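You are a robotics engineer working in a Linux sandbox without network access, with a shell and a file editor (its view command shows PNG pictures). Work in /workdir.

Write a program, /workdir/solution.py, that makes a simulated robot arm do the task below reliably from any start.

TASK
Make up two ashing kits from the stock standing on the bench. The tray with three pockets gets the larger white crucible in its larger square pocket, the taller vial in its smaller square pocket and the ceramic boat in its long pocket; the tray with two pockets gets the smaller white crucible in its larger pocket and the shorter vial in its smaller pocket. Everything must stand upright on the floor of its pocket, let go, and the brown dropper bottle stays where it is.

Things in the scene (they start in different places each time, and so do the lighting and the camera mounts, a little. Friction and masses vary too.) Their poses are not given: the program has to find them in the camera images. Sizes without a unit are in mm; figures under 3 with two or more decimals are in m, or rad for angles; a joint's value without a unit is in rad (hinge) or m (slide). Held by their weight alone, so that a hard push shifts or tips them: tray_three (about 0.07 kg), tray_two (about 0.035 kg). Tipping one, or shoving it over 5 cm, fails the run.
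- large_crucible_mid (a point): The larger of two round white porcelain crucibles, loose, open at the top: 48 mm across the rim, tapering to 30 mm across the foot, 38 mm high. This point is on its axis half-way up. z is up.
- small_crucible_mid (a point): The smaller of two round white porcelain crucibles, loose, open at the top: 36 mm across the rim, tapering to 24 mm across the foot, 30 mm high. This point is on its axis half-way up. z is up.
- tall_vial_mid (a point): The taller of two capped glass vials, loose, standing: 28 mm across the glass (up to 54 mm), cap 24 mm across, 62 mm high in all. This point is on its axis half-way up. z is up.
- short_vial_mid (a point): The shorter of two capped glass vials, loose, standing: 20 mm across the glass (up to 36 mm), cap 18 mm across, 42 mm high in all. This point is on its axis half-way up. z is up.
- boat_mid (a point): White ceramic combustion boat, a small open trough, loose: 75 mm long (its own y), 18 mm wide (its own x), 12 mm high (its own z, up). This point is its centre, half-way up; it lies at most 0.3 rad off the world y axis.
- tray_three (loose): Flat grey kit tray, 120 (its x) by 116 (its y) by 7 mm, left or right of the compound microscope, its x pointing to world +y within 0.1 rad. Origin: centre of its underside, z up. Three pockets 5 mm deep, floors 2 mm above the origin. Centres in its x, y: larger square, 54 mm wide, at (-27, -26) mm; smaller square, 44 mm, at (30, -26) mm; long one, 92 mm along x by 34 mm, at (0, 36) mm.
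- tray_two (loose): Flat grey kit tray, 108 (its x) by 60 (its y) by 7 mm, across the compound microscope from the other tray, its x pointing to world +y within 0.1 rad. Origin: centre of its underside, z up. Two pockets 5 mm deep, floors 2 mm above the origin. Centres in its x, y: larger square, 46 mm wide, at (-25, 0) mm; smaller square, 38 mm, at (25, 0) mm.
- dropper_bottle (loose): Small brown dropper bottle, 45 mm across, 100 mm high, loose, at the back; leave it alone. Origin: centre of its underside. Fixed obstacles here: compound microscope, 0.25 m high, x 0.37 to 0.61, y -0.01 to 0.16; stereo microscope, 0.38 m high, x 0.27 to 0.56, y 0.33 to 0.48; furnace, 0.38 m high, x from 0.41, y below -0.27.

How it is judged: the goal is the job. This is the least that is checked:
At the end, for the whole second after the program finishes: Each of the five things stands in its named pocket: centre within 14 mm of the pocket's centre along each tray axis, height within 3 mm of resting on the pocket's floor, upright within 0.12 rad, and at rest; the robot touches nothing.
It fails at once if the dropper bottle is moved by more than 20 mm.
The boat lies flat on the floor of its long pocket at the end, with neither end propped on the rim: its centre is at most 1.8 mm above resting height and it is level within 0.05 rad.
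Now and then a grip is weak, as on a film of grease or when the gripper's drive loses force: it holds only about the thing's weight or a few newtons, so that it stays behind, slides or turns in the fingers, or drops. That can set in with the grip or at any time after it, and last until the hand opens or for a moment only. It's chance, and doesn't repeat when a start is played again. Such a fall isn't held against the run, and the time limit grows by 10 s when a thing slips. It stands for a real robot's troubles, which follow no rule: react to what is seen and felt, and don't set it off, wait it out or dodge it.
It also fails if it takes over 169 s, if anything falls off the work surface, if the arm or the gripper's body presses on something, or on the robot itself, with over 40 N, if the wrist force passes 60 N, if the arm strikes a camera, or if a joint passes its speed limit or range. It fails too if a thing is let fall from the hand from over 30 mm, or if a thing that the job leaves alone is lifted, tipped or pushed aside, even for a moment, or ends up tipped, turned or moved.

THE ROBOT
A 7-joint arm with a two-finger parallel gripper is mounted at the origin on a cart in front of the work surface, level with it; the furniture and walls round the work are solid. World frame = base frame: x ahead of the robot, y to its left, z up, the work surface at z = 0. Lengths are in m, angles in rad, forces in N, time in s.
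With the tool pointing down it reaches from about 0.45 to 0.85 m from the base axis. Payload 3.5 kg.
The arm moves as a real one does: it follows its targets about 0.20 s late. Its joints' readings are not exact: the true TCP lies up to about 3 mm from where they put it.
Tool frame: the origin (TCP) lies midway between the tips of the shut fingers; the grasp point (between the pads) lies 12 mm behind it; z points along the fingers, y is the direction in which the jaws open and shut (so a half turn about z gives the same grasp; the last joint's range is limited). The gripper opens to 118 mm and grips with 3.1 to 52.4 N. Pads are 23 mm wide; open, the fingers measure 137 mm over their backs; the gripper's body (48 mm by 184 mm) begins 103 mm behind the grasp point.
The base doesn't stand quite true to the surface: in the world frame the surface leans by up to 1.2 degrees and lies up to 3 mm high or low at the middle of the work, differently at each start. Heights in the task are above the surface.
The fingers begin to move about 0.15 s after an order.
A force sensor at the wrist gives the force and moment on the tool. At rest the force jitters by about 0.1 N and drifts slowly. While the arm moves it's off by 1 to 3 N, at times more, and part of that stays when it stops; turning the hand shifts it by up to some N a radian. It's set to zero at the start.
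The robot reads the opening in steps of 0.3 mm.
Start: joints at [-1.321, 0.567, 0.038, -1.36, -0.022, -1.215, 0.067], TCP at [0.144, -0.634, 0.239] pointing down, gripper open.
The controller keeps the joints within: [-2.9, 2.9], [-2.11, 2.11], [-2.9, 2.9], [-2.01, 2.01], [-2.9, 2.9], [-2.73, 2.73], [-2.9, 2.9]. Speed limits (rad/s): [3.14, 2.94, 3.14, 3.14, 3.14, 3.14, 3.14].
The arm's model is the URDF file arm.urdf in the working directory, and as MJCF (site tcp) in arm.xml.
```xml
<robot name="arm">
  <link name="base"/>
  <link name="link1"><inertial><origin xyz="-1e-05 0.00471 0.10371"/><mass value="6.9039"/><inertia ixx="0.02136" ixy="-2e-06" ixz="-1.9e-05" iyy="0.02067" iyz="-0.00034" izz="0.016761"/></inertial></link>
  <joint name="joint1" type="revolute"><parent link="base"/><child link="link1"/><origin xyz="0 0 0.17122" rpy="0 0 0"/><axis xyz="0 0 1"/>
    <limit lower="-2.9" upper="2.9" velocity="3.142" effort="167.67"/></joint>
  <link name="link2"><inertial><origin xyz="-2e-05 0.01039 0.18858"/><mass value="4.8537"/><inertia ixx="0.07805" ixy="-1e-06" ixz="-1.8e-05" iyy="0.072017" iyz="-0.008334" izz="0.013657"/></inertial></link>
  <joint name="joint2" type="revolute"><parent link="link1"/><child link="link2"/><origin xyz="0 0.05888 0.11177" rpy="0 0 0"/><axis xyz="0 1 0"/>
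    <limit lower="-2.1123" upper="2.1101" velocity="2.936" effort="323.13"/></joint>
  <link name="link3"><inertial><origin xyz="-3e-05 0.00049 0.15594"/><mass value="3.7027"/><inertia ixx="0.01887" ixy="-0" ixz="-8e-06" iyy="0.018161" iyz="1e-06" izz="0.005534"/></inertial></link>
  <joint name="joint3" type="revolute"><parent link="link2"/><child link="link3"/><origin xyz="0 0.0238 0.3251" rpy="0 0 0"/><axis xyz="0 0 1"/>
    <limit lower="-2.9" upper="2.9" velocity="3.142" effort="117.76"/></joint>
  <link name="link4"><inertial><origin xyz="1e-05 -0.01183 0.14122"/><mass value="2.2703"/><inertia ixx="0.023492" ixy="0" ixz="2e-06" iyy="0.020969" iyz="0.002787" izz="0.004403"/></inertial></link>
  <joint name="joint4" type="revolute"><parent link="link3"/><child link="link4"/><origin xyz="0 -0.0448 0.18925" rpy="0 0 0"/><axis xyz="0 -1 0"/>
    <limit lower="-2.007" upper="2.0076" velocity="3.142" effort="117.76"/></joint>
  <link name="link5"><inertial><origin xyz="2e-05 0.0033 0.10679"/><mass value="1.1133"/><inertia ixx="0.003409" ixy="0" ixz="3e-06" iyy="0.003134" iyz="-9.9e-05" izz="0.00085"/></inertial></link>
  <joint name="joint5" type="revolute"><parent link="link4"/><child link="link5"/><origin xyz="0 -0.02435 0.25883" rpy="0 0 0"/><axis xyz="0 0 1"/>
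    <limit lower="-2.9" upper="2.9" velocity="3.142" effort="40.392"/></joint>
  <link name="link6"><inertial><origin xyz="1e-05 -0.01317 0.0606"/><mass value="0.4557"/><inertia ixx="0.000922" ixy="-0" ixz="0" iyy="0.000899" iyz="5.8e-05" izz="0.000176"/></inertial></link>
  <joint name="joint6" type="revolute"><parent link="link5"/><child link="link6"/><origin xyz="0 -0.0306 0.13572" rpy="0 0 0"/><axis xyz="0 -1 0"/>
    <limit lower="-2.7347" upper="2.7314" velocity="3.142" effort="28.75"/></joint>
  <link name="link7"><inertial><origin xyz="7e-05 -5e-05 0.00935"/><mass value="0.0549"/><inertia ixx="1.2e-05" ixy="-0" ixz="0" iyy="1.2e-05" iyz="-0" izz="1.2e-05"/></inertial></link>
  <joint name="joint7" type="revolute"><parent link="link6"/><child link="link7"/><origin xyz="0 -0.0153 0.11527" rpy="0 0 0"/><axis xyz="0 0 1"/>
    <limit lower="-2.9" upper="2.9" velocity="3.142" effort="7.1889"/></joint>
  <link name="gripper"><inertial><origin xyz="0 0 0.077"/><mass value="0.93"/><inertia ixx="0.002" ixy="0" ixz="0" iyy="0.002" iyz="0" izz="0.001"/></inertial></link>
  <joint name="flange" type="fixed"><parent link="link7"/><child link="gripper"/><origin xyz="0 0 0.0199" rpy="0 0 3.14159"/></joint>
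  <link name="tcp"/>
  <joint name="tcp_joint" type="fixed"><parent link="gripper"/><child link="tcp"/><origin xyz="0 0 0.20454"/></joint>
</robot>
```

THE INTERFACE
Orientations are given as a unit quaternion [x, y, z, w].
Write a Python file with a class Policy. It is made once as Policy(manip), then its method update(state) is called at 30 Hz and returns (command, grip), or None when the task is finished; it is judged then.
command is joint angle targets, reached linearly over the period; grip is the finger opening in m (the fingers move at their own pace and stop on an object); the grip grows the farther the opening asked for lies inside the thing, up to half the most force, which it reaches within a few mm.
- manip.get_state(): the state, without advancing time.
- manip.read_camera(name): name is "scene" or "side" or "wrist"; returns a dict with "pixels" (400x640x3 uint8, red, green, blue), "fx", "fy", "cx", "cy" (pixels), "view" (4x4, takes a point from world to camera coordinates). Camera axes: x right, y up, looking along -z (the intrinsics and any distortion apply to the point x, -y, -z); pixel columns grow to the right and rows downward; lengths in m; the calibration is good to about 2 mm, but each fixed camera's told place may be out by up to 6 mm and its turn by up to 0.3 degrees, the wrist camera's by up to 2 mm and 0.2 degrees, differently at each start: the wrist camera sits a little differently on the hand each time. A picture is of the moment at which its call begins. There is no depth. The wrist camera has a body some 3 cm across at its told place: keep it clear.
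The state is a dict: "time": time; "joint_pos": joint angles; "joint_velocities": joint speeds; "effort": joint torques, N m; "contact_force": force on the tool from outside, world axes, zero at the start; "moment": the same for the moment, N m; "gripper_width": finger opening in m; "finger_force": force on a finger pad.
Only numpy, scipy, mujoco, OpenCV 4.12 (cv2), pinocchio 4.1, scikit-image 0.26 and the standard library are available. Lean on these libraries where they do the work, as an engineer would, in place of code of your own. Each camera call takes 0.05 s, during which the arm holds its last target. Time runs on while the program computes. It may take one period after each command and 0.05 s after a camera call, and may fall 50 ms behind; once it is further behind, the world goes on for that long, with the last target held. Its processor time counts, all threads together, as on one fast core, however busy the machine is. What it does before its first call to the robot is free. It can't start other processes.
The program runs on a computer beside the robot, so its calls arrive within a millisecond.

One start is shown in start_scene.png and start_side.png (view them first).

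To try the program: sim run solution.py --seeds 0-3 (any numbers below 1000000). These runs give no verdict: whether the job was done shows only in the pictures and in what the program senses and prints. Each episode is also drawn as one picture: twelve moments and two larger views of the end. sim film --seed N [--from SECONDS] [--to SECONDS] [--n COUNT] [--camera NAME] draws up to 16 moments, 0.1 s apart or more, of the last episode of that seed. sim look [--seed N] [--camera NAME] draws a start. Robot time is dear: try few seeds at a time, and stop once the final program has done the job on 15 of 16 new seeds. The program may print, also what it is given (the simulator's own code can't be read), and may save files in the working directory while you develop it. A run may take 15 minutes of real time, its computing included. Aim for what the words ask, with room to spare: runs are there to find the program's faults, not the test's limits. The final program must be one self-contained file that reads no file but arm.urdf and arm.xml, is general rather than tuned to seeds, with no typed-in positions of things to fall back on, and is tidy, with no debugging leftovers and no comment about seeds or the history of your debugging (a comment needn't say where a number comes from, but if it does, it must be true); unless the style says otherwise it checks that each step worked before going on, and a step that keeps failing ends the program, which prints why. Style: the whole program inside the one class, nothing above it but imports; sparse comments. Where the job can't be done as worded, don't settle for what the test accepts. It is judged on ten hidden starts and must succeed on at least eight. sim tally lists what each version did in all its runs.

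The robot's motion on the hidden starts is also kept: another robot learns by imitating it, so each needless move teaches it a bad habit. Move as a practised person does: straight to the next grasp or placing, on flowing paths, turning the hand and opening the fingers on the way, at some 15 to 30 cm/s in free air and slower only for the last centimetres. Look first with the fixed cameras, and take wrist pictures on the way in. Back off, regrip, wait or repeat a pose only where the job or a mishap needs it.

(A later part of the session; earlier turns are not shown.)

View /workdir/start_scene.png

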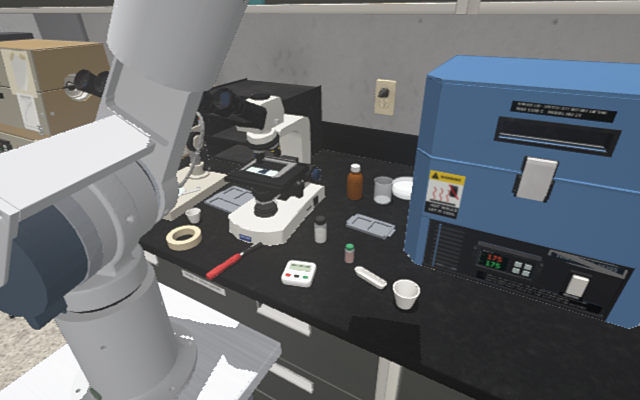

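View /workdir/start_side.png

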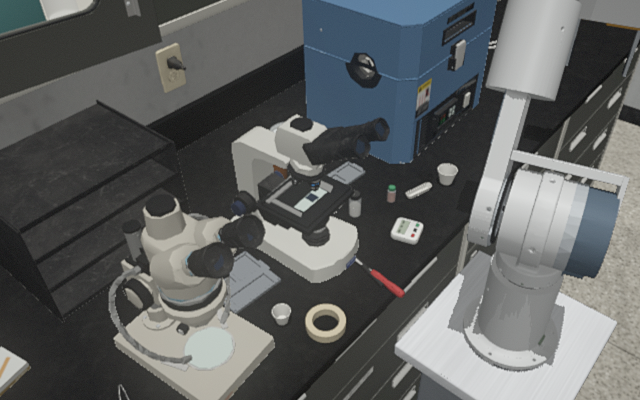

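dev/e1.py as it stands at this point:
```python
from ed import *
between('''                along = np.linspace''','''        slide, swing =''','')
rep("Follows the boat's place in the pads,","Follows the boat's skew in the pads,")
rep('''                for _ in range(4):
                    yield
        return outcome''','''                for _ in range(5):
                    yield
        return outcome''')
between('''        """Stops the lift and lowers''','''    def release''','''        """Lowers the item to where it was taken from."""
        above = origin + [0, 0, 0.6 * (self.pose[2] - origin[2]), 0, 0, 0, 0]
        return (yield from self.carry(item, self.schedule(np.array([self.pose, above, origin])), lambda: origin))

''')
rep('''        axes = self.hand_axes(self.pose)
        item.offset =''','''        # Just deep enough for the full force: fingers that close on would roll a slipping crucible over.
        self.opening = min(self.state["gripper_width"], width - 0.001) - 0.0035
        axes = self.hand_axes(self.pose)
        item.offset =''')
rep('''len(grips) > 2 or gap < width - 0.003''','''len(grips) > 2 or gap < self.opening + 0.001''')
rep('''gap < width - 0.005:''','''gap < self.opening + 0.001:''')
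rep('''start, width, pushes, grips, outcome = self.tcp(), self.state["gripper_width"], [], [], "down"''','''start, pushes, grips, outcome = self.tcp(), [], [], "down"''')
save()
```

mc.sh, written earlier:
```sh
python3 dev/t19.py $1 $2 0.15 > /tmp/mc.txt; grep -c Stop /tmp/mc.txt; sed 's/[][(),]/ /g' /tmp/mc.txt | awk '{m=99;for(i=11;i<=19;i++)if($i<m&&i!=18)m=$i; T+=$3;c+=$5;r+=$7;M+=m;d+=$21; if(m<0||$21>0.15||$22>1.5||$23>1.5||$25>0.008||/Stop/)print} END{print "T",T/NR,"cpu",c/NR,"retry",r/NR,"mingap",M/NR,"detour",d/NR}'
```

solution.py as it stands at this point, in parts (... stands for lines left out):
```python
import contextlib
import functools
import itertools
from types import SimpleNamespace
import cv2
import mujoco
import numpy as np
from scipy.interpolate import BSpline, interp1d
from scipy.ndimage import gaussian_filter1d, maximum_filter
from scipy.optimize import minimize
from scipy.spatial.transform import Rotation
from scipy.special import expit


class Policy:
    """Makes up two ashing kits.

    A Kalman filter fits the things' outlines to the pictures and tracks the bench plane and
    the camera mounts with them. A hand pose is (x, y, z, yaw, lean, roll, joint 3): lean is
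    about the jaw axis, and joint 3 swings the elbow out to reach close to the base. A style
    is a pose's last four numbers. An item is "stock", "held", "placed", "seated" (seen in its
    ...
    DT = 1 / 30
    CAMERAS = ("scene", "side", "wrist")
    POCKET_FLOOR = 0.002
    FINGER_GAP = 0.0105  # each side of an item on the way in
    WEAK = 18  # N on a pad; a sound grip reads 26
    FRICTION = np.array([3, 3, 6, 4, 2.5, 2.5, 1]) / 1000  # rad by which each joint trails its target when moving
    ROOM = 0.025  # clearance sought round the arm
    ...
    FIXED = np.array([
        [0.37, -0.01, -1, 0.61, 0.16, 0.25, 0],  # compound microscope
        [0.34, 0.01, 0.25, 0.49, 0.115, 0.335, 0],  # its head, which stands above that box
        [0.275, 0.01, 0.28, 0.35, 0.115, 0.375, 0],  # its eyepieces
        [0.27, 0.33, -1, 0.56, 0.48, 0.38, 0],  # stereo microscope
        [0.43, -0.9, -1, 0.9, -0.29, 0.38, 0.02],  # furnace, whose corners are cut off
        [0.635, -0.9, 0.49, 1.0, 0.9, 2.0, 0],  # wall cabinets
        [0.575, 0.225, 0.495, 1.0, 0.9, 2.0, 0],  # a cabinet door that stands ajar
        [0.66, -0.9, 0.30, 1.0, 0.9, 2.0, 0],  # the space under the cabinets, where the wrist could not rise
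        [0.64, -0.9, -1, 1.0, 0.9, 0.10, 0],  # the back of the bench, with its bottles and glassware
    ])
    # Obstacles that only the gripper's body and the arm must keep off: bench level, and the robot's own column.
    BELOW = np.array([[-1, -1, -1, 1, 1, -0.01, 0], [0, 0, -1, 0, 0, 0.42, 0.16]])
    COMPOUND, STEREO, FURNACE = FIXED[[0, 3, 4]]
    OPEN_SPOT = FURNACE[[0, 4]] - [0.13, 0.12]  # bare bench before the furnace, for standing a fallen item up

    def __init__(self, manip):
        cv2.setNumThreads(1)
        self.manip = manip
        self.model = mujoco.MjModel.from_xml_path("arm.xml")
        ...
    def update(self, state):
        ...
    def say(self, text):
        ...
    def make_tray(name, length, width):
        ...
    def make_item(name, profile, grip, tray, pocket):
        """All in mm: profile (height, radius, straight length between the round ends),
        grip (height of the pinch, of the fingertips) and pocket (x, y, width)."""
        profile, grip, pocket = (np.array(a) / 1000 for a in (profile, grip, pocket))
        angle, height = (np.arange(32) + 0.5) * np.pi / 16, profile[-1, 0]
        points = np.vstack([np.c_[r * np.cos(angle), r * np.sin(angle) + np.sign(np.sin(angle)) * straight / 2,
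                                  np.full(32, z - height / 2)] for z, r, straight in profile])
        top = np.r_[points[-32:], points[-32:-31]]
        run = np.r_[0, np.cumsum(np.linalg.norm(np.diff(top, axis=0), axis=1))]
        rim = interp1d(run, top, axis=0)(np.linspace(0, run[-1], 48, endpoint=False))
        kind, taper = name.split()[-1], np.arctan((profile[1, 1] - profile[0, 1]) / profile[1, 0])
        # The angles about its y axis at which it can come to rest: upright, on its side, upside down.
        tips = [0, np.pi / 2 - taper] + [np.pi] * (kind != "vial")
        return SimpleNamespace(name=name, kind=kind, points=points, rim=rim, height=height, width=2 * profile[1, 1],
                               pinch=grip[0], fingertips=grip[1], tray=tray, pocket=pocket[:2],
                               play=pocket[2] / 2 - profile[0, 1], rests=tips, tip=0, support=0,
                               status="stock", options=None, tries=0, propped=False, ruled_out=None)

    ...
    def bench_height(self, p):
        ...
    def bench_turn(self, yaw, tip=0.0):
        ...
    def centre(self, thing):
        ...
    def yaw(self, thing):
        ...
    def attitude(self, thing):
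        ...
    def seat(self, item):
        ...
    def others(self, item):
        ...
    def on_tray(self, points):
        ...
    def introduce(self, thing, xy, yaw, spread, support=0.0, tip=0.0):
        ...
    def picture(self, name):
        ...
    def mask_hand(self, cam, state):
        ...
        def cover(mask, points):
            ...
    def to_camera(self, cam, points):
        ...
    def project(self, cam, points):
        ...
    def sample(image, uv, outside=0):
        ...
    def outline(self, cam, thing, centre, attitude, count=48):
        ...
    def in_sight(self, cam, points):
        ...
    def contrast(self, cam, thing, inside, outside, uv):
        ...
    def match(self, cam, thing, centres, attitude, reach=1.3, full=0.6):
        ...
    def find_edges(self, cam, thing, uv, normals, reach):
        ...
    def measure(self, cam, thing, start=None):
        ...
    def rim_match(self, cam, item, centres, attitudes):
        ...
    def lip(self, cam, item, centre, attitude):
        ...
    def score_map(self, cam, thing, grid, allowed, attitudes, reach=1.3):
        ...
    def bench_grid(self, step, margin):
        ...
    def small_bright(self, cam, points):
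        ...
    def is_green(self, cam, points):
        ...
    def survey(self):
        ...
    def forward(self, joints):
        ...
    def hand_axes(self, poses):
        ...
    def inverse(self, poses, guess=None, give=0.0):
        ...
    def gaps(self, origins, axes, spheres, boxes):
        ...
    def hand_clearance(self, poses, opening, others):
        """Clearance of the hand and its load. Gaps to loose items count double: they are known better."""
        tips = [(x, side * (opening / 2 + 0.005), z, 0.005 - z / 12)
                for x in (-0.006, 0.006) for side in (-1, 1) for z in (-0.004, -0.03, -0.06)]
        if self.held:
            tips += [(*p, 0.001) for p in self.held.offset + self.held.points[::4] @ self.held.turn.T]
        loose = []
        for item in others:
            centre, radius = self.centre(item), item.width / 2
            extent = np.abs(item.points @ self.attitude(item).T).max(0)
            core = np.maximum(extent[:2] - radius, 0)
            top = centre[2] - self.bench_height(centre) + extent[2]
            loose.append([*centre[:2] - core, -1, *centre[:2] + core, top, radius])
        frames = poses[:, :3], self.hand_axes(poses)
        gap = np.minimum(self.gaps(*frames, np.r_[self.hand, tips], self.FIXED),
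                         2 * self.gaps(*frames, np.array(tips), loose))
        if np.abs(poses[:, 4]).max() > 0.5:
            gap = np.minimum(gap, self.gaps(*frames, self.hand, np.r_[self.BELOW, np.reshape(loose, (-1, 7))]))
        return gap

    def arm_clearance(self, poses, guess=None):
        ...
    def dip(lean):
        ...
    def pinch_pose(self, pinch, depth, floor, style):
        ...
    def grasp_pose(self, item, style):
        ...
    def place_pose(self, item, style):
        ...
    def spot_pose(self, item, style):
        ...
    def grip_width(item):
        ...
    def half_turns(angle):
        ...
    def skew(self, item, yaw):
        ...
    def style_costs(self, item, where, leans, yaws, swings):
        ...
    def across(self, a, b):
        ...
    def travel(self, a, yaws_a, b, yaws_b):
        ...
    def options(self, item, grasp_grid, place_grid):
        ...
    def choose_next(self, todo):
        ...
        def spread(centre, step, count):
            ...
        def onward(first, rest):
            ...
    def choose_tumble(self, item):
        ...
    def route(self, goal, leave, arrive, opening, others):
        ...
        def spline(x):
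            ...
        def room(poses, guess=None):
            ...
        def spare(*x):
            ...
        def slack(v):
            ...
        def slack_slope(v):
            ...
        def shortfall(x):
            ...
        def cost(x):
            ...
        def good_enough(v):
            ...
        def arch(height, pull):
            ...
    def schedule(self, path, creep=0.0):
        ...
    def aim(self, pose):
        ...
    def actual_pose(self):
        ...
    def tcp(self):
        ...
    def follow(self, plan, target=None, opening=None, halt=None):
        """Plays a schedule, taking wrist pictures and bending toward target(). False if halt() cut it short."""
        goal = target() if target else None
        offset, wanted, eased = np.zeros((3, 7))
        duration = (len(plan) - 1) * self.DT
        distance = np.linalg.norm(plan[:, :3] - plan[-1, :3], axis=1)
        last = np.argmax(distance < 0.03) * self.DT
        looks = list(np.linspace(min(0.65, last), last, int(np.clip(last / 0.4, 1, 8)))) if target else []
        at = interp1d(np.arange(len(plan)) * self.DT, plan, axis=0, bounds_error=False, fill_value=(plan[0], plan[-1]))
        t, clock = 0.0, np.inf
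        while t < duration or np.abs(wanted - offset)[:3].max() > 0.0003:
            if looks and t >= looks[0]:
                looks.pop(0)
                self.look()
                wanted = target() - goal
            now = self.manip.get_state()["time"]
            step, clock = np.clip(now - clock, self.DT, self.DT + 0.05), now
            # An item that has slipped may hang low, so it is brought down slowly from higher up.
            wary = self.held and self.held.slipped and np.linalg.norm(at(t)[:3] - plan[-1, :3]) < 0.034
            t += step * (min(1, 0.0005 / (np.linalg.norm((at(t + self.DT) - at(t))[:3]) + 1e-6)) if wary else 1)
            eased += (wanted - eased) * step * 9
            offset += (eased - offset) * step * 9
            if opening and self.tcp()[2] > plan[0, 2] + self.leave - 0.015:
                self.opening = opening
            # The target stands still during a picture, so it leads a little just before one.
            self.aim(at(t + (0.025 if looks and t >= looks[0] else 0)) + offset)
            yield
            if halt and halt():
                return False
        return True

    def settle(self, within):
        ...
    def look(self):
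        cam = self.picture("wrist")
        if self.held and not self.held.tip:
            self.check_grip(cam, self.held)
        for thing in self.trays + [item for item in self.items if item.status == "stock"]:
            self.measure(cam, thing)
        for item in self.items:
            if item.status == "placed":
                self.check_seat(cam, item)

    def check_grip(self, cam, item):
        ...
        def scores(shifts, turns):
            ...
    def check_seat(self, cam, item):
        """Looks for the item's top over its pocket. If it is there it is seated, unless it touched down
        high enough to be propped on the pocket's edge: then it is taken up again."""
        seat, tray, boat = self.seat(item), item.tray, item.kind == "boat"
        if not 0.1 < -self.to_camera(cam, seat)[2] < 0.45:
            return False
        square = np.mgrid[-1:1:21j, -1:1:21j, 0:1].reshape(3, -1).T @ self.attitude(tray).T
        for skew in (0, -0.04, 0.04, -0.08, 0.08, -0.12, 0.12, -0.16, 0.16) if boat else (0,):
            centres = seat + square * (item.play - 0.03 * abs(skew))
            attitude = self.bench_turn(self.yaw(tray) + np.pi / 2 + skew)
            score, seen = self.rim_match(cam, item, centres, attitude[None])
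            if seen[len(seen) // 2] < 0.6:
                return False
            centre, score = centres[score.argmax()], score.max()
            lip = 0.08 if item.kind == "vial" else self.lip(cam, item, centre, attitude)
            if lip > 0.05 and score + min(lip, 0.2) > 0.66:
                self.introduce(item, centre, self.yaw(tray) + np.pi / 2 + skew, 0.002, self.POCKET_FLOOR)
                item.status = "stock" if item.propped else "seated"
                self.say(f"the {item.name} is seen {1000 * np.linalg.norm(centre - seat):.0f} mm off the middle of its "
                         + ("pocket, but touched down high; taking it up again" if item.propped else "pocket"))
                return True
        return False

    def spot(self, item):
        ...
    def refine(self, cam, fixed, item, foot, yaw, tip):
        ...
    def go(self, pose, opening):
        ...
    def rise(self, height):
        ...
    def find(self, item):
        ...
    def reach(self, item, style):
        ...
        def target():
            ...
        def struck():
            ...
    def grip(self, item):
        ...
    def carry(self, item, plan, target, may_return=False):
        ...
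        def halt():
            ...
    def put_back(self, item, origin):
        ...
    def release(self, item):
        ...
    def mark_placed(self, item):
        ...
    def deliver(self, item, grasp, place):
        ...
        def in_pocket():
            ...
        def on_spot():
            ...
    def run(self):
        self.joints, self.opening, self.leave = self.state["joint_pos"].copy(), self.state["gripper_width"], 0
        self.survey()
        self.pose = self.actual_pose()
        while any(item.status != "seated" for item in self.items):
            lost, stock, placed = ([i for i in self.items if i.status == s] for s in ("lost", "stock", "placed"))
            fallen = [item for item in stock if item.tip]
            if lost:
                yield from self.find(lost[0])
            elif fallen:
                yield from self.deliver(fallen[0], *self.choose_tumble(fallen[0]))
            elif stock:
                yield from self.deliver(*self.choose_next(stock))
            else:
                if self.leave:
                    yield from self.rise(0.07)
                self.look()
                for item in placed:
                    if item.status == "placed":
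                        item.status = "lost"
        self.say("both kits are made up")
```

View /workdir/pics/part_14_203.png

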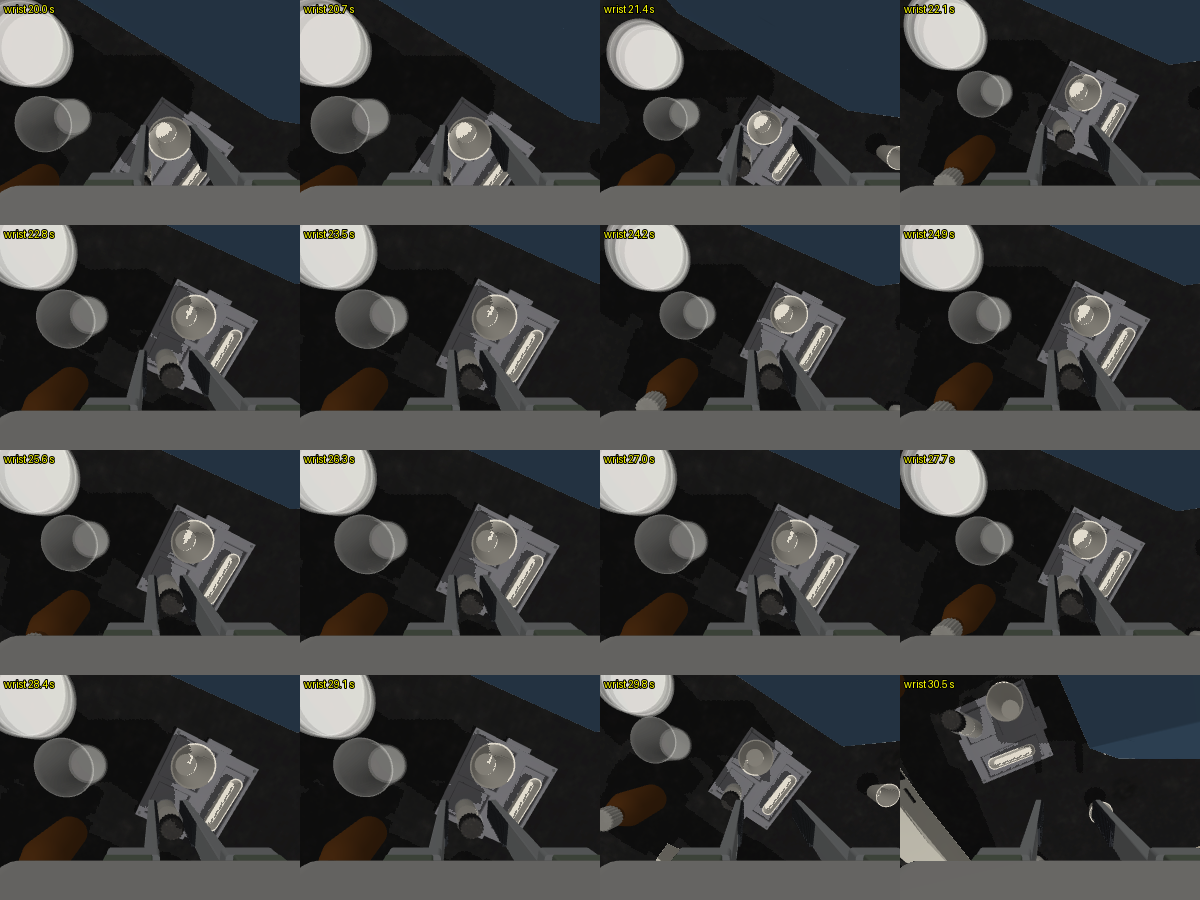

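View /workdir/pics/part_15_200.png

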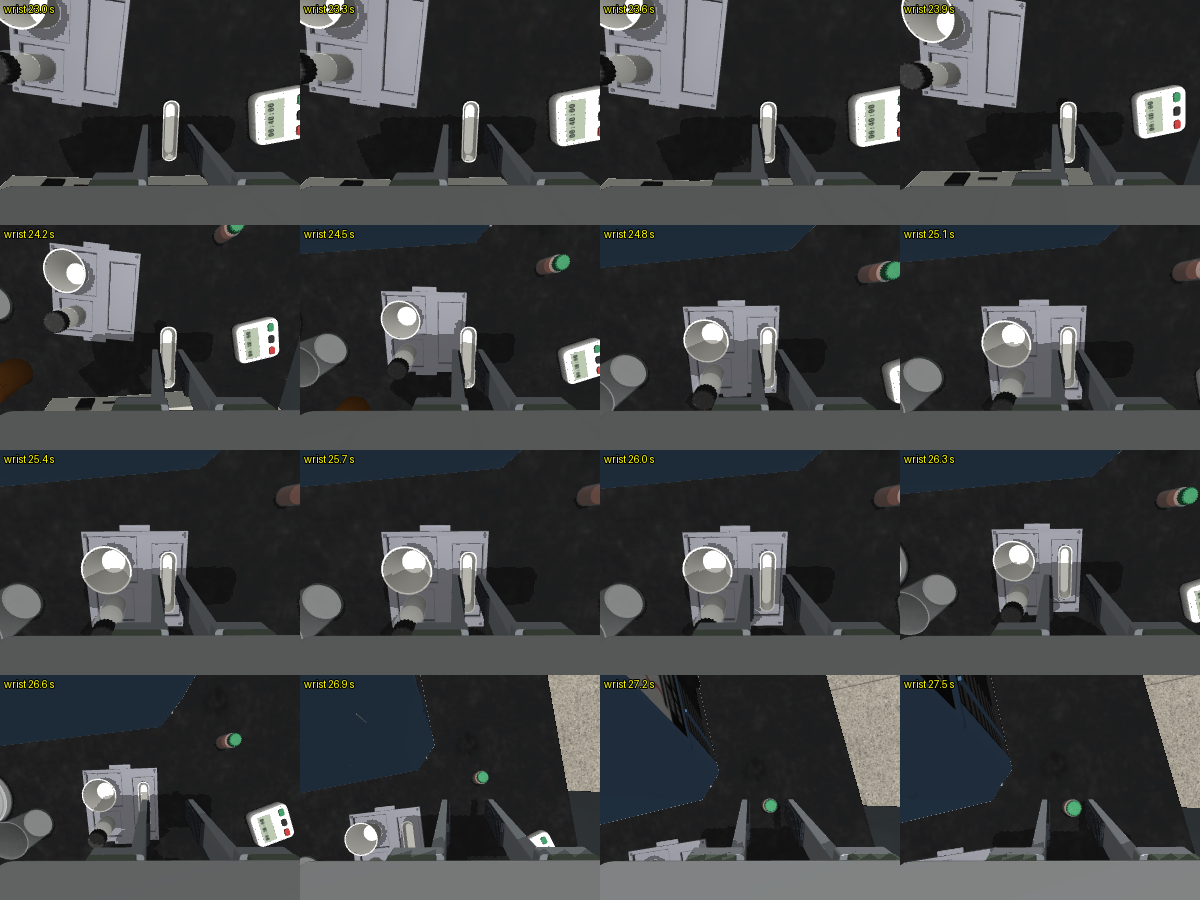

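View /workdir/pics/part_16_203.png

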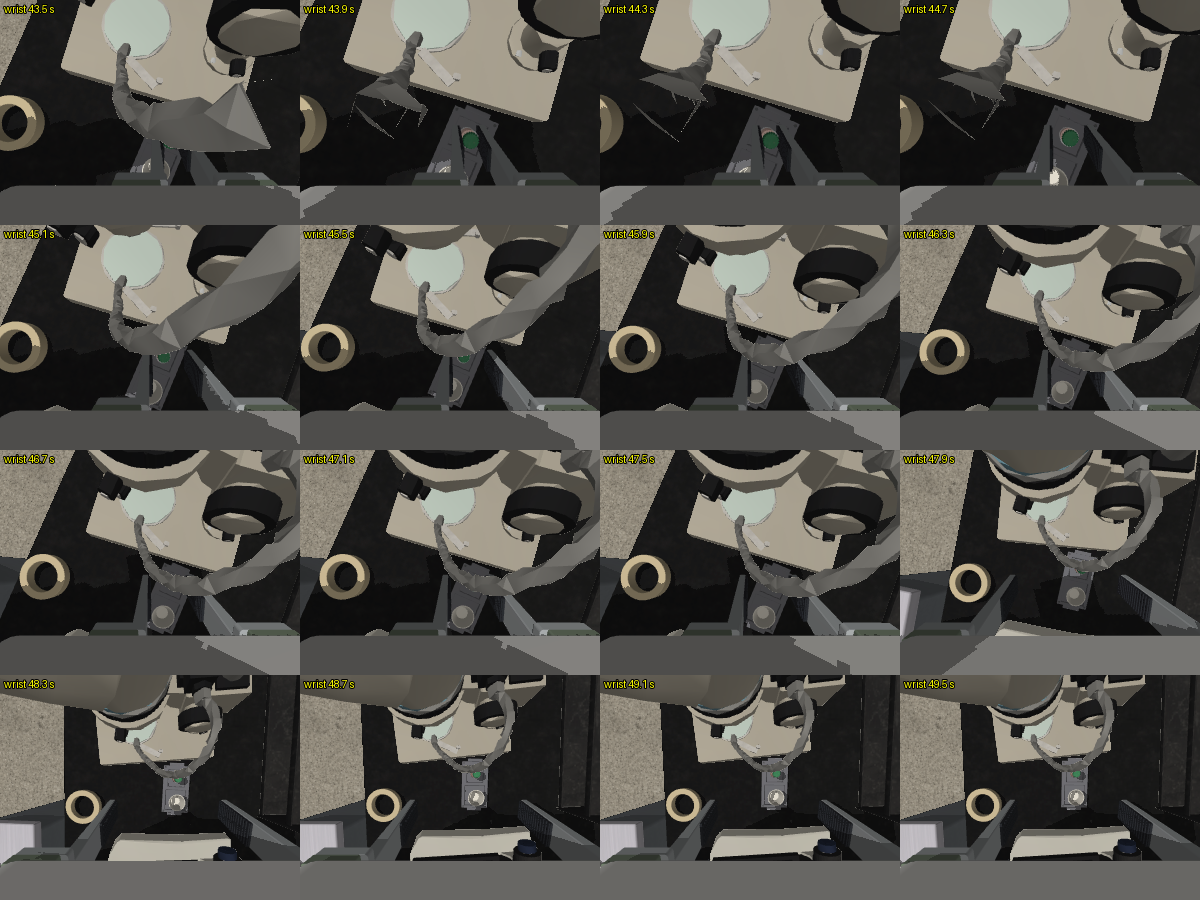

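```bash
cd /workdir && sim film --seed 203 --from 26.3 --to 29.6 --n 4 --camera wrist; grep -il 'goose\|lamp' dev/* | head -20; grep -ih 'goose\|lamp' dev/*.py | sort -u | head -20; cat dev/mc.sh dev/t19.py
```

```text
picture: /workdir/pics/part_17_203.png
dev/t17.py
    return f"{f[5:]:16s} T {m.st['time']:.1f} cpu {time.process_time()-t0:.1f} lamp {body.min()*1e3:3.0f} {cam.min()*1e3:3.0f} gaps {np.round(np.array(gap)*1e3).astype(int)} short {max(n[3] for n in N if n[0]=='route')} cost {[float(n[-1]) for n in N if n[0]=='style']} ztop {o[:,-1,2].max():.2f}"
python3 dev/t19.py $1 $2 0.15 > /tmp/mc.txt; grep -c Stop /tmp/mc.txt; sed 's/[][(),]/ /g' /tmp/mc.txt | awk '{m=99;for(i=11;i<=19;i++)if($i<m&&i!=18)m=$i; T+=$3;c+=$5;r+=$7;M+=m;d+=$21; if(m<0||$21>0.15||$22>1.5||$23>1.5||$25>0.008||/Stop/)print} END{print "T",T/NR,"cpu",c/NR,"retry",r/NR,"mingap",M/NR,"detour",d/NR}'
from t3 import *
import io,contextlib
X=pickle.load(open('data/start_67790.pkl','rb'))
SL=np.array([(.339,-.314),(.370,-.237),(.404,-.162),(.428,-.070),(.357,.252)])
RE=float(sys.argv[3]) if len(sys.argv)>3 else 0
def go(seed):
    rng=np.random.default_rng(seed);m=Fake(X);p=Policy(m);Q=[];N=[];p.note=lambda *a:N.append(a);p.look=lambda:[setattr(i,'status','stock' if rng.random()<RE and i.tries<2 else 'seated') for i in p.items if i.status=='placed'];t0=time.process_time()
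    def survey():
        p.mean[:3]=rng.uniform(-1,1,3)*[.003,.015,.015]
        for t,c in zip(p.trays,rng.permutation([(.538,-.155),(.497,.256)])):p.introduce(t,c+rng.uniform(-1,1,2)*[.018,.012],np.pi/2+rng.uniform(-.1,.1),.001)
        for t,c in zip(p.items,rng.permutation(SL)):p.introduce(t,c+rng.uniform(-1,1,2)*.012,rng.uniform(-.3,.3),.001)
    D=[];route=p.route
    def rt(*a):
        t=time.process_time();P=route(*a);L=np.linalg.norm(np.diff(P[1:-1,:3],axis=0),axis=1).sum();d=np.linalg.norm(P[1,:3]-P[-2,:3]);ac=p.across(P[0],P[-1])
        D.append((round(L-d-(.5 if ac else 0),2),round(np.abs(np.diff(P[:,3])).sum()-abs(P[0,3]-P[-1,3]),1),round(time.process_time()-t,1)));return P
    p.route=rt
    p.survey=survey;b=io.StringIO();E=[0]
    with contextlib.redirect_stdout(b):
      while (r:=p.update(m.st)) is not None:
        Q.append(p.joints);w=r[1]+(.009 if r[1]<m.st['gripper_width']+1e-6 and any(abs(r[1]+.01-i.width)<1e-6 for i in p.items) else 0)
        m.st=dict(m.st,time=m.st['time']+1/30,joint_pos=p.joints.copy(),gripper_width=w,finger_force=26*(w>r[1]))
    if not Q: return f'{seed} {b.getvalue()}'
    Q=np.array(Q);Q=(Q[2:]+Q[1:-1]+Q[:-2])/3;o,a=p.forward(Q)
    gap=[min(p.gaps(o[:,i],a[:,i],s,b[None]).min() for i,s in((7,p.hand),(5,p.hub),(4,p.forearm),(2,p.upper_arm))) for b in p.FIXED]
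    return f"{seed:3d} T {m.st['time']:.1f} cpu {time.process_time()-t0:.1f} retry {sum(n[1] not in((0,0),(.42,.6)) for n in N if n[0]=='route')} q4 {-Q[:,3].min():.3f} gaps {np.round(np.array(gap)*1e3).astype(int)} detour {' '.join(map(str,np.max(D,0)))} short {max(n[3] for n in N if n[0]=='route')} cost {max((float(n[-1]),n[1],n[2].round(2).tolist()) for n in N if n[0]=='style')} "+(b.getvalue().strip()+str([(i.name,p.centre(i)[:2],round(p.yaw(i),2)) for i in p.items if i.name in b.getvalue()]) if 'Stop' in b.getvalue() else '')
if __name__=='__main__':
    from multiprocessing import Pool
    for o in Pool(4).map(go,range(int(sys.argv[1]),int(sys.argv[2]))):print(o)
```

View /workdir/pics/part_17_203.png

```bash
cd /workdir && cat dev/t17.py; grep -n "note(" dev/v7.py; ls dev data | head -120; cat dev/ed.py
```

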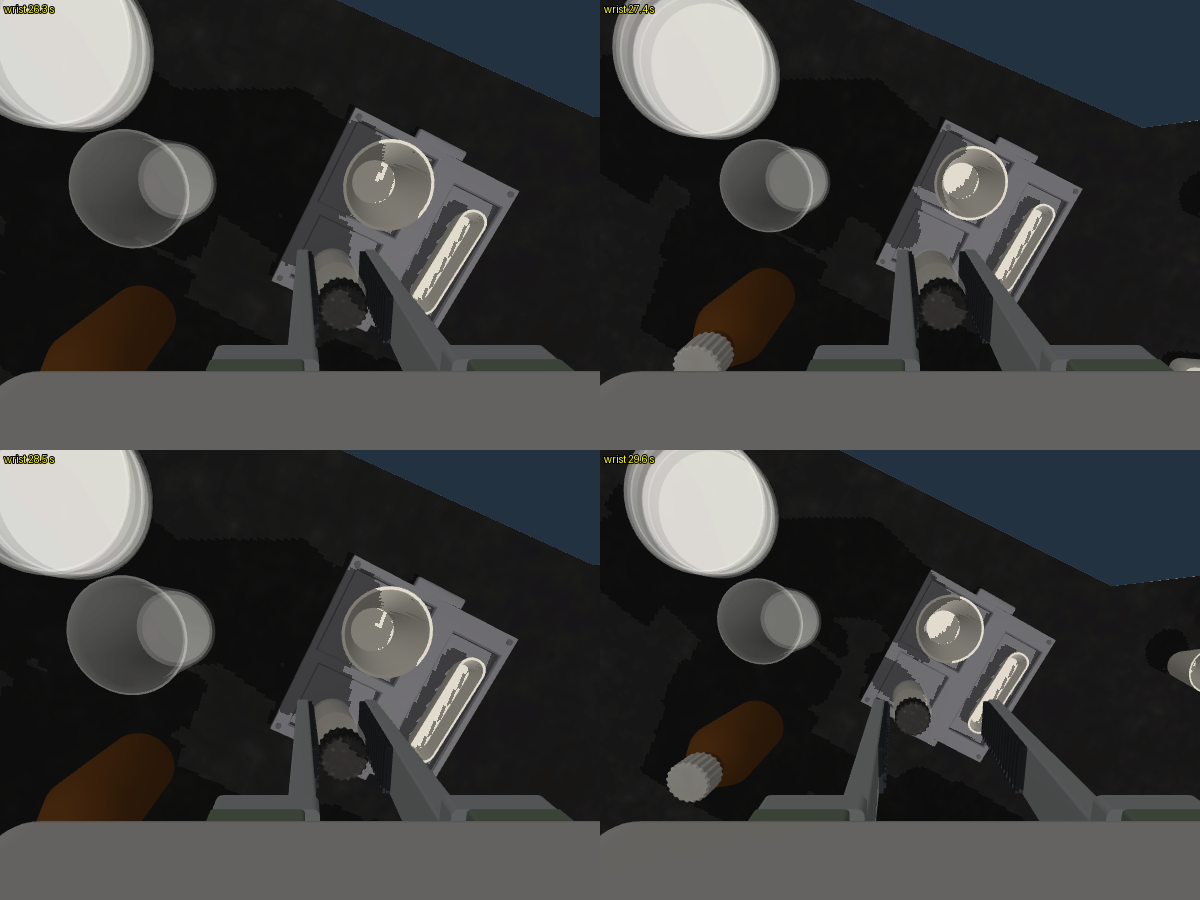

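```text
from t3 import *
from scipy.interpolate import interp1d
G=np.array([[.477,.327,.252],[.474,.31,.242],[.465,.296,.229],[.453,.29,.201],[.437,.293,.165],[.421,.307,.124],[.405,.327,.083]]);G=interp1d(range(7),G,axis=0)(np.linspace(0,6,30))
def go(f):
    x=pickle.load(open(f,'rb'))
    if 'run_' in f: x={n:c for n,_,c,*_ in x[1][:2]}|{'state':x[1][0][1]}
    m=Fake(x);p=Policy(m);Q=[];N=[];p.note=lambda *a:N.append(a);p.look=lambda:[setattr(i,'status','seated') for i in p.items if i.status=='placed'];t0=time.process_time()
    while (r:=p.update(m.st)) is not None:
        Q.append(p.joints);w=r[1]+(.009 if r[1]<m.st['gripper_width']+1e-6 and any(abs(r[1]+.01-i.width)<1e-6 for i in p.items) else 0)
        m.st=dict(m.st,time=m.st['time']+1/30,joint_pos=p.joints.copy(),gripper_width=w,finger_force=26*(w>r[1]))
    o,a=p.forward(np.array(Q));g=G.copy();g[:,:2]-=p.mean[1:3]*g[:,2:];g[:,2]+=p.bench_height(g)
    L=np.einsum('nkj,nji->nki',g[None]-o[:,-1,None],a[:,-1]);body=np.abs(L-[0,0,-.155])-[.024,.092,.04];body=np.linalg.norm(np.maximum(body,0),axis=2)+np.minimum(body.max(2),0)-.005
    cam=np.linalg.norm(L-[.069,-.02,-.184],axis=2)-.02
    gap=[min(p.gaps(o[:,i],a[:,i],s,b[None]).min() for i,s in((7,p.hand),(5,p.hub),(4,p.forearm),(2,p.upper_arm))) for b in p.FIXED]
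    return f"{f[5:]:16s} T {m.st['time']:.1f} cpu {time.process_time()-t0:.1f} lamp {body.min()*1e3:3.0f} {cam.min()*1e3:3.0f} gaps {np.round(np.array(gap)*1e3).astype(int)} short {max(n[3] for n in N if n[0]=='route')} cost {[float(n[-1]) for n in N if n[0]=='style']} ztop {o[:,-1,2].max():.2f}"
if __name__=='__main__':
    from multiprocessing import Pool
    for o in Pool(4).map(go,sorted(glob.glob('data/start_*'))+[f'data/run_{k}.pkl' for k in (3561,29600,49635,97925)]):print(o)
403:            self.note(item.name, round(total[at], 2), grid[at], [round(o[0][at],2) for o in options])
417:                self.note(thing.name, i, round(pair[i][0][peaks[i]],2), self.measure(cams[i], thing, grid[peaks[i]] + drop * self.bench_height(grid[at]) / drop[2]))
419:    def note(self, *a):
634:        self.note("style", item.name, fine.grasp[at], fine.place[at], round(total.min(), 1))
661:        self.note("event tumble", item.name, *best)
753:        self.note("route", (height, pull), round(spline(best)[:, 2].max(), 3), round(shortfall(best), 3), gap, at_ends.min(1))
834:        self.note("look", [t.name for t in self.trays + [i for i in self.items if i.status == "stock"] if self.measure(cam, t)])
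853:                if skew[best]: self.note("event skew", round(skew[best], 2), side[best], round(score[best], 2))
858:        self.note("grip", round(unmoved, 2), round(score.max(), 2), round(slide[score.argmax()], 3), round(swing[score.argmax()], 2))
875:            self.note("seat", item.name, round(score, 2), (centre - seat)[:2], round(lip, 2))
904:        for f in found[:4]: self.note("event found", item.name, *[np.round(x, 3) for x in f])
997:            self.note("event bump", item.name, self.tcp() - target()[:3])
1009:        self.note("gripped", item.name, self.state["gripper_width"], self.state["finger_force"])
1045:        self.note("placed", item.name, done, self.tcp() - target()[:3], self.state["gripper_width"], self.state["finger_force"])
1046:        if item.slipped or outcome != "down": self.note("event", outcome, item.slipped, self.tcp())
data:
ab.pkl
run_11772.pkl
run_11772.txt
run_29600.pkl
run_29600.txt
run_30752.pkl
run_30752.txt
run_31102.pkl
run_31102.txt
run_3561.pkl
run_3561.txt
run_49635.pkl
run_49635.txt
run_55990.txt
run_56970.pkl
run_56970.txt
run_64822.txt
run_67790.txt
run_68458.txt
run_68459.txt
run_80142.pkl
run_80142.txt
run_83028.txt
run_84723.txt
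run_85060.txt
run_8908.pkl
run_8908.txt
run_9045.pkl
run_9045.txt
run_92035.pkl
run_92035.txt
run_97925.pkl
run_97925.txt
start_39776.pkl
start_55990.pkl
start_64822.pkl
start_66933.pkl
start_67790.pkl
start_68458.pkl
start_68459.pkl
start_80142.pkl
start_83028.pkl
start_84723.pkl
start_85060.pkl
start_92035.pkl
survey_67790.pkl

dev:
boat.py
c.py
cab.py
dump.py
e1.py
ed.py
edge.py
ff.py
go.sh
k.py
logged.py
mc.sh
n.sh
out.txt
r.py
rv.py
skew.py
sum.py
survey.py
t1.py
t10.py
t11.py
t12.py
t13.py
t14.py
t15.py
t16.py
t17.py
t18.py
t19.py
t2.py
t20.py
t21.py
t22.py
t3.py
t4.py
t5.py
t6.py
t7.py
t8.py
t9.py
tail.py
topple.py
u.py
v.py
v3.py
v4.py
v5.py
v6.py
v7.py
z.py
s=open('/workdir/solution.py').read()
def rep(a,b):
    global s
    assert s.count(a)==1,(s.count(a),a); s=s.replace(a,b)
def between(a,b,new):
    global s
    i=s.index(a);j=s.index(b,i) if b else len(s);s=s[:i]+new+s[j:]
def save(): open('/workdir/solution.py','w').write(s)
```

```bash
cd /workdir && cp solution.py dev/v8.py && cat dev/t3.py && cat > dev/e1.py <<'EOF'
from ed import *
rep('''        at = interp1d(np.arange(len(plan))''','''        if any(item.status == "placed" and not item.slipped for item in self.items) and not self.held:
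            looks = sorted(looks + [0.35])  # while what was just let go still shows between the fingers
        at = interp1d(np.arange(len(plan))''')
rep('''                wanted = target() - goal
''','''                wanted = target() - goal if target else wanted
''')
rep('''            if item.status == "placed":
                self.check_seat(cam, item)
''','''            if item.status == "placed" or item.status == "stock" and item.propped:
                self.check_seat(cam, item)
''')
rep('''                item.status = "stock" if item.propped else "seated"
                self.say(f"the {item.name} is seen {1000 * np.linalg.norm(centre - seat):.0f} mm off the middle of its "
                         + ("pocket, but touched down high; taking it up again" if item.propped else "pocket"))
''','''                if item.status != "stock":
                    self.say(f"the {item.name} is seen {1000 * np.linalg.norm(centre - seat):.0f} mm off the middle of "
                             + ("its pocket, but touched down high" if item.propped else "its pocket"))
                item.status = "stock" if item.propped else "seated"
''')
rep('''tries=0, propped=False, ruled_out=None''','''tries=0, propped=False, slipped=False, ruled_out=None''')
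save()
EOF
python3 dev/e1.py
cat > dev/t23.py <<'EOF'
from t3 import *
import io,contextlib
from scipy.interpolate import interp1d
G=np.array([[.477,.327,.252],[.474,.31,.242],[.465,.296,.229],[.453,.29,.201],[.437,.293,.165],[.421,.307,.124],[.405,.327,.083]]);G=interp1d(range(7),G,axis=0)(np.linspace(0,6,30))
X=pickle.load(open('data/start_67790.pkl','rb'))
SL=np.array([(.339,-.314),(.370,-.237),(.404,-.162),(.428,-.070),(.357,.252)])
def go(seed):
    rng=np.random.default_rng(seed);m=Fake(X);p=Policy(m);Q=[];p.look=lambda:[setattr(i,'status','seated') for i in p.items if i.status=='placed'];t0=time.process_time()
    def survey():
        p.mean[:3]=rng.uniform(-1,1,3)*[.003,.015,.015]
        for t,c in zip(p.trays,rng.permutation([(.538,-.155),(.497,.256)])):p.introduce(t,c+rng.uniform(-1,1,2)*[.018,.012],np.pi/2+rng.uniform(-.1,.1),.001)
        for t,c in zip(p.items,rng.permutation(SL)):p.introduce(t,c+rng.uniform(-1,1,2)*.012,rng.uniform(-.3,.3),.001)
    D=[];route=p.route
    def rt(*a):
        t=time.process_time();P=route(*a);L=np.linalg.norm(np.diff(P[1:-1,:3],axis=0),axis=1).sum();d=np.linalg.norm(P[1,:3]-P[-2,:3]);ac=p.across(P[0],P[-1])
        D.append((L-d-(.5 if ac else 0),np.abs(np.diff(P[:,3])).sum()-abs(P[0,3]-P[-1,3]),time.process_time()-t));return P
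    p.route=rt;p.survey=survey;b=io.StringIO()
    with contextlib.redirect_stdout(b):
      while (r:=p.update(m.st)) is not None:
        Q.append(p.joints);w=min([i.width for i in p.items if i.status=='held' or abs(r[1]+.01-i.width)<1e-6]or[r[1]])
        m.st=dict(m.st,time=m.st['time']+1/30,joint_pos=p.joints.copy(),gripper_width=w,finger_force=26*(w>r[1]))
    if 'stopped' in b.getvalue(): print(seed,b.getvalue());return [np.nan]*9
    Q=np.array(Q);Q=(Q[2:]+Q[1:-1]+Q[:-2])/3;o,a=p.forward(Q)
    gap=[min(p.gaps(o[:,i],a[:,i],s,b[None]).min() for i,s in((7,p.hand),(5,p.hub),(4,p.forearm),(2,p.upper_arm))) for b in p.FIXED[[0,1,2,3,4,5,6,8]]]
    g=G.copy();g[:,:2]-=p.mean[1:3]*g[:,2:];g[:,2]+=p.bench_height(g)
    L=np.einsum('nkj,nji->nki',g[None]-o[:,-1,None],a[:,-1]);body=np.abs(L-[0,0,-.155])-[.024,.092,.04];body=np.linalg.norm(np.maximum(body,0),axis=2)+np.minimum(body.max(2),0)-.005
    cam=np.linalg.norm(L-[.069,-.02,-.184],axis=2)-.02
    return [m.st['time'],time.process_time()-t0,min(gap)*1e3,body.min()*1e3,cam.min()*1e3,*np.max(D,0),p.centre(p.trays[0])[1]>0]
if __name__=='__main__':
    from multiprocessing import Pool
    R=np.array(Pool(4).map(go,range(int(sys.argv[1]),int(sys.argv[2]))),float)
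    print('T cpu mingap body cam detour yawdetour routecpu')
    for s in (0,1):
        r=R[R[:,-1]==s,:-1];print('three left' if s else 'two left',len(r),'body<0',(r[:,3]<0).sum(),'cam<0',(r[:,4]<0).sum());print(np.percentile(r,[0,10,50,90,100],axis=0).round(2))
EOF
time OMP_NUM_THREADS=1 python3 dev/t23.py 0 60
```

```text
from t1 import *
np.set_printoptions(precision=3)
class Fake:
    def __init__(s,x): s.x=x;s.st=dict(x['state'])
    def get_state(s):return s.st
    def read_camera(s,n):return s.x[n]
def go(f):
    m=Fake(pickle.load(open(f,'rb')));p=Policy(m);out=[f];t0=[time.process_time()]
    def note(*a):
        if a[0] in('style','route'): out.append(f"  {m.st['time']:5.1f} cpu{time.process_time()-t0[0]:.2f} "+' '.join(map(str,a)));t0[0]=time.process_time()
    p.note=note;p.look=lambda:[setattr(i,'status','seated') for i in p.items if i.status=='placed'];V=[np.zeros(7)];worst=1
    while True:
        t0[0]=time.process_time()
        r=p.update(m.st)
        if r is None:break
        V.append(np.abs(r[0]-m.st['joint_pos'])*30)
        w=r[1]+(.009 if r[1]<m.st['gripper_width']+1e-6 and any(abs(r[1]+.01-i.width)<1e-6 for i in p.items) else 0)
        m.st=dict(m.st,time=m.st['time']+1/30,joint_pos=r[0].copy(),gripper_width=w,finger_force=26*(w>r[1]))
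    out.append(f"  total {m.st['time']:.1f} vmax {np.max(V,0)}");return '\n'.join(out)
if __name__=='__main__':
    from multiprocessing import Pool
    for o in Pool(4).map(go,sorted(glob.glob('data/start_*'))):print(o)
T cpu mingap body cam detour yawdetour routecpu
two left 33 body<0 11 cam<0 24
[[ 32.6    3.2   -0.67 -11.2  -19.31   0.04   0.     0.12]
 [ 33.03   3.44   6.28  -7.41 -17.71   0.04   0.     0.17]
 [ 35.53   4.56  12.86   5.85  -8.52   0.07   0.12   0.23]
 [ 38.29   5.48  16.14  20.11   2.3    0.15   0.87   0.4 ]
 [ 38.73   6.14  18.53  23.82   6.09   0.18   1.41   0.66]]
three left 27 body<0 4 cam<0 25
[[ 36.2    3.52  -0.18 -10.1  -19.63   0.04   0.01   0.13]
 [ 36.77   4.21   4.7   -1.47 -16.94   0.04   0.06   0.26]
 [ 37.93   5.32  10.14   6.23  -9.88   0.07   0.45   0.34]
 [ 42.21   6.32  16.21  17.94  -1.01   0.16   0.96   0.84]
 [ 42.83   7.59  18.78  19.93   3.42   0.2    1.29   1.32]]

real	1m18.562s
user	4m53.335s
sys	0m0.837s
```

```bash
cd /workdir && cp solution.py dev/v9.py && cat > dev/e1.py <<'EOF'
from ed import *
rep('''    COMPOUND, STEREO, FURNACE =''','''    # Points along the neck of the stereo microscope's lamp, which bows out of that box.
    LAMP = np.array([(0.477, 0.327, 0.252), (0.474, 0.31, 0.242), (0.465, 0.296, 0.229), (0.459, 0.292, 0.215),
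                     (0.453, 0.29, 0.201), (0.445, 0.29, 0.183), (0.437, 0.293, 0.165), (0.429, 0.299, 0.145),
                     (0.421, 0.307, 0.124)])
    COMPOUND, STEREO, FURNACE =''')
rep('''        if np.abs(poses[:, 4]).max() > 0.5:
''','''        lamp = (self.LAMP @ self.bench_turn(0).T - poses[:, None, :3]) @ frames[1]
        camera = np.linalg.norm(lamp - self.hand[-1, :3], axis=2) - 0.02
        body = np.abs(lamp - [0, 0, -0.155]) - [0.024, 0.092, 0.04]
        body = np.linalg.norm(np.maximum(body, 0), axis=2) + np.minimum(body.max(2), 0) - 0.005
        gap = np.minimum(gap, np.minimum(camera + BC, body + BB).min(1))
        if np.abs(poses[:, 4]).max() > 0.5:
''')
rep('''class Policy:''','''import os
BC,BB=float(os.environ['BC']),float(os.environ['BB'])
class Policy:''')
save()
EOF
python3 dev/e1.py
for c in "0.015 1" "0.015 0.018"; do set -- $c; echo $c; BC=$1 BB=$2 OMP_NUM_THREADS=1 python3 dev/t23.py 0 60; done
```

```text
0.015 1
T cpu mingap body cam detour yawdetour routecpu
two left 33 body<0 11 cam<0 23
[[ 32.6    2.47  -0.67 -10.59 -17.88   0.04   0.     0.09]
 [ 33.14   2.68   5.84  -7.42 -15.76   0.04   0.     0.12]
 [ 35.57   3.35   9.49   4.17  -5.38   0.07   0.06   0.16]
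 [ 38.19   4.86  14.94  16.36   2.3    0.15   0.87   0.4 ]
 [ 38.67   6.37  18.53  26.74   6.09   0.18   1.41   0.87]]
three left 27 body<0 4 cam<0 25
[[ 36.2    2.62   0.07 -10.1  -17.57   0.04   0.01   0.15]
 [ 36.84   3.2    4.7   -1.05 -12.56   0.04   0.07   0.17]
 [ 37.9    3.89   8.69   5.73  -4.73   0.07   0.43   0.29]
 [ 42.11   5.27  13.04  17.53  -1.13   0.14   0.96   0.66]
 [ 42.83   6.29  15.95  20.15   3.68   0.2    1.29   0.84]]
0.015 0.018
T cpu mingap body cam detour yawdetour routecpu
two left 33 body<0 6 cam<0 23
[[ 32.6    2.36  -0.67  -5.63 -17.88   0.04   0.     0.07]
 [ 33.14   2.4    5.84  -2.97 -15.76   0.04   0.     0.09]
 [ 35.57   2.65   9.49   6.03  -5.38   0.07   0.06   0.13]
 [ 38.19   2.92  14.94  16.36   2.3    0.15   0.87   0.22]
 [ 38.67   3.02  18.53  26.74   6.09   0.18   1.41   0.38]]
three left 27 body<0 1 cam<0 25
[[ 36.2    2.53   0.07  -4.51 -17.57   0.04   0.01   0.09]
 [ 36.84   2.61   4.7    1.19 -12.56   0.04   0.07   0.14]
 [ 37.9    2.93   8.69   5.84  -4.73   0.07   0.43   0.23]
 [ 42.14   3.48  13.04  17.53  -1.13   0.14   0.96   0.54]
 [ 42.83   3.63  15.95  20.15   3.68   0.2    1.29   0.66]]
```

```bash
cd /workdir && sed -e 's/^    return \[m.st/    k=cam.min(1).argmin();print(seed,"cam",round(cam.min()*1e3),"tcp",o[k,-1],"yaw",np.round(np.arctan2(a[k,-1,1,0],a[k,-1,0,0]),2),"z",a[k,-1,:,2],"pt",cam[k].argmin(),"n",(cam.min(1)<0).sum(),"tray",[(t.name[5:],p.centre(t)[:2]) for t in p.trays if p.centre(t)[1]>0])\n&/' dev/t23.py > dev/t24.py; BC=0.015 BB=0.018 OMP_NUM_THREADS=1 python3 dev/t24.py 0 24
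```

```text
4 cam -6 tcp [0.465 0.252 0.009] yaw 1.63 z [-0.013  0.229 -0.973] pt 15 n 78 tray [('three', array([0.501, 0.253]))]
5 cam 4 tcp [0.445 0.255 0.004] yaw 1.55 z [ 0.013  0.194 -0.981] pt 16 n 0 tray [('three', array([0.481, 0.253]))]
12 cam -11 tcp [0.48  0.294 0.021] yaw 1.89 z [-0.073  0.256 -0.964] pt 11 n 162 tray [('two', array([0.483, 0.266]))]
13 cam -9 tcp [0.505 0.301 0.05 ] yaw 1.97 z [-0.104  0.284 -0.953] pt 5 n 70 tray [('three', array([0.482, 0.267]))]
16 cam 3 tcp [0.508 0.274 0.034] yaw 1.73 z [-0.046  0.263 -0.964] pt 9 n 0 tray [('two', array([0.51 , 0.245]))]
17 cam -3 tcp [0.451 0.255 0.004] yaw 1.55 z [-0.008  0.174 -0.985] pt 16 n 39 tray [('three', array([0.487, 0.253]))]
6 cam -13 tcp [0.493 0.289 0.036] yaw 1.41 z [ 0.046  0.312 -0.949] pt 8 n 86 tray [('two', array([0.491, 0.26 ]))]
7 cam -4 tcp [0.454 0.27  0.005] yaw 1.48 z [ 0.039  0.285 -0.958] pt 16 n 69 tray [('three', array([0.49 , 0.265]))]
10 cam -4 tcp [0.461 0.247 0.007] yaw 1.61 z [-0.016  0.203 -0.979] pt 16 n 73 tray [('three', array([0.497, 0.247]))]
11 cam -11 tcp [0.482 0.295 0.032] yaw 1.89 z [-0.086  0.268 -0.96 ] pt 9 n 136 tray [('two', array([0.484, 0.267]))]
18 cam -6 tcp [0.478 0.258 0.006] yaw 1.6 z [-0.001  0.251 -0.968] pt 14 n 84 tray [('three', array([0.514, 0.258]))]
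19 cam -5 tcp [0.497 0.281 0.032] yaw 1.42 z [ 0.062  0.309 -0.949] pt 9 n 55 tray [('two', array([0.498, 0.251]))]
2 cam -18 tcp [0.481 0.279 0.039] yaw 1.33 z [ 0.054  0.259 -0.964] pt 8 n 169 tray [('two', array([0.481, 0.251]))]
3 cam 4 tcp [0.446 0.256 0.002] yaw 1.56 z [-0.007  0.224 -0.975] pt 16 n 0 tray [('three', array([0.482, 0.254]))]
8 cam -16 tcp [0.474 0.255 0.015] yaw 1.56 z [ 0.016  0.146 -0.989] pt 13 n 90 tray [('three', array([0.51 , 0.253]))]
9 cam -8 tcp [0.469 0.265 0.005] yaw 1.64 z [-0.026  0.281 -0.959] pt 15 n 79 tray [('three', array([0.505, 0.266]))]
20 cam 1 tcp [0.513 0.289 0.039] yaw 1.96 z [-0.108  0.245 -0.963] pt 6 n 0 tray [('two', array([0.515, 0.261]))]
21 cam -8 tcp [0.466 0.269 0.005] yaw 1.56 z [ 0.006  0.2   -0.98 ] pt 16 n 85 tray [('three', array([0.502, 0.268]))]
0 cam -5 tcp [0.503 0.286 0.033] yaw 1.72 z [-0.053  0.283 -0.958] pt 8 n 19 tray [('two', array([0.505, 0.257]))]
1 cam -2 tcp [ 0.454  0.253 -0.001] yaw 1.64 z [ 0.001  0.183 -0.983] pt 16 n 28 tray [('three', array([0.49 , 0.254]))]
14 cam -1 tcp [0.504 0.284 0.041] yaw 1.57 z [-0.004  0.325 -0.946] pt 8 n 8 tray [('two', array([0.505, 0.255]))]
15 cam -5 tcp [0.464 0.247 0.002] yaw 1.62 z [ 0.001  0.189 -0.982] pt 16 n 75 tray [('three', array([0.5  , 0.248]))]
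22 cam -4 tcp [ 0.46   0.267 -0.002] yaw 1.64 z [-0.028  0.266 -0.964] pt 15 n 68 tray [('three', array([0.496, 0.268]))]
23 cam -11 tcp [0.486 0.237 0.042] yaw 1.41 z [ 0.015  0.053 -0.998] pt 8 n 120 tray [('two', array([0.487, 0.261]))]
T cpu mingap body cam detour yawdetour routecpu
two left 10 body<0 3 cam<0 8
[[ 32.8    2.55   6.56  -5.63 -17.51   0.05   0.     0.1 ]
 [ 33.04   2.7    6.64  -4.21 -13.66   0.06   0.     0.1 ]
 [ 34.58   3.03   9.76   6.18  -7.96   0.08   0.01   0.15]
 [ 38.21   3.99  14.64  17.13   1.11   0.16   0.87   0.23]
 [ 38.27   4.11  14.97  26.74   3.23   0.18   1.15   0.34]]
three left 14 body<0 0 cam<0 12
[[ 36.2    3.09   2.98   0.6  -16.35   0.04   0.01   0.11]
 [ 36.95   3.12   4.35   2.2   -8.43   0.04   0.03   0.13]
 [ 37.83   3.41   9.09   6.04  -4.6    0.07   0.41   0.25]
 [ 41.69   4.16  13.1   18.02   1.99   0.15   0.98   0.38]
 [ 42.83   4.29  15.95  20.15   3.68   0.18   1.16   0.61]]
```

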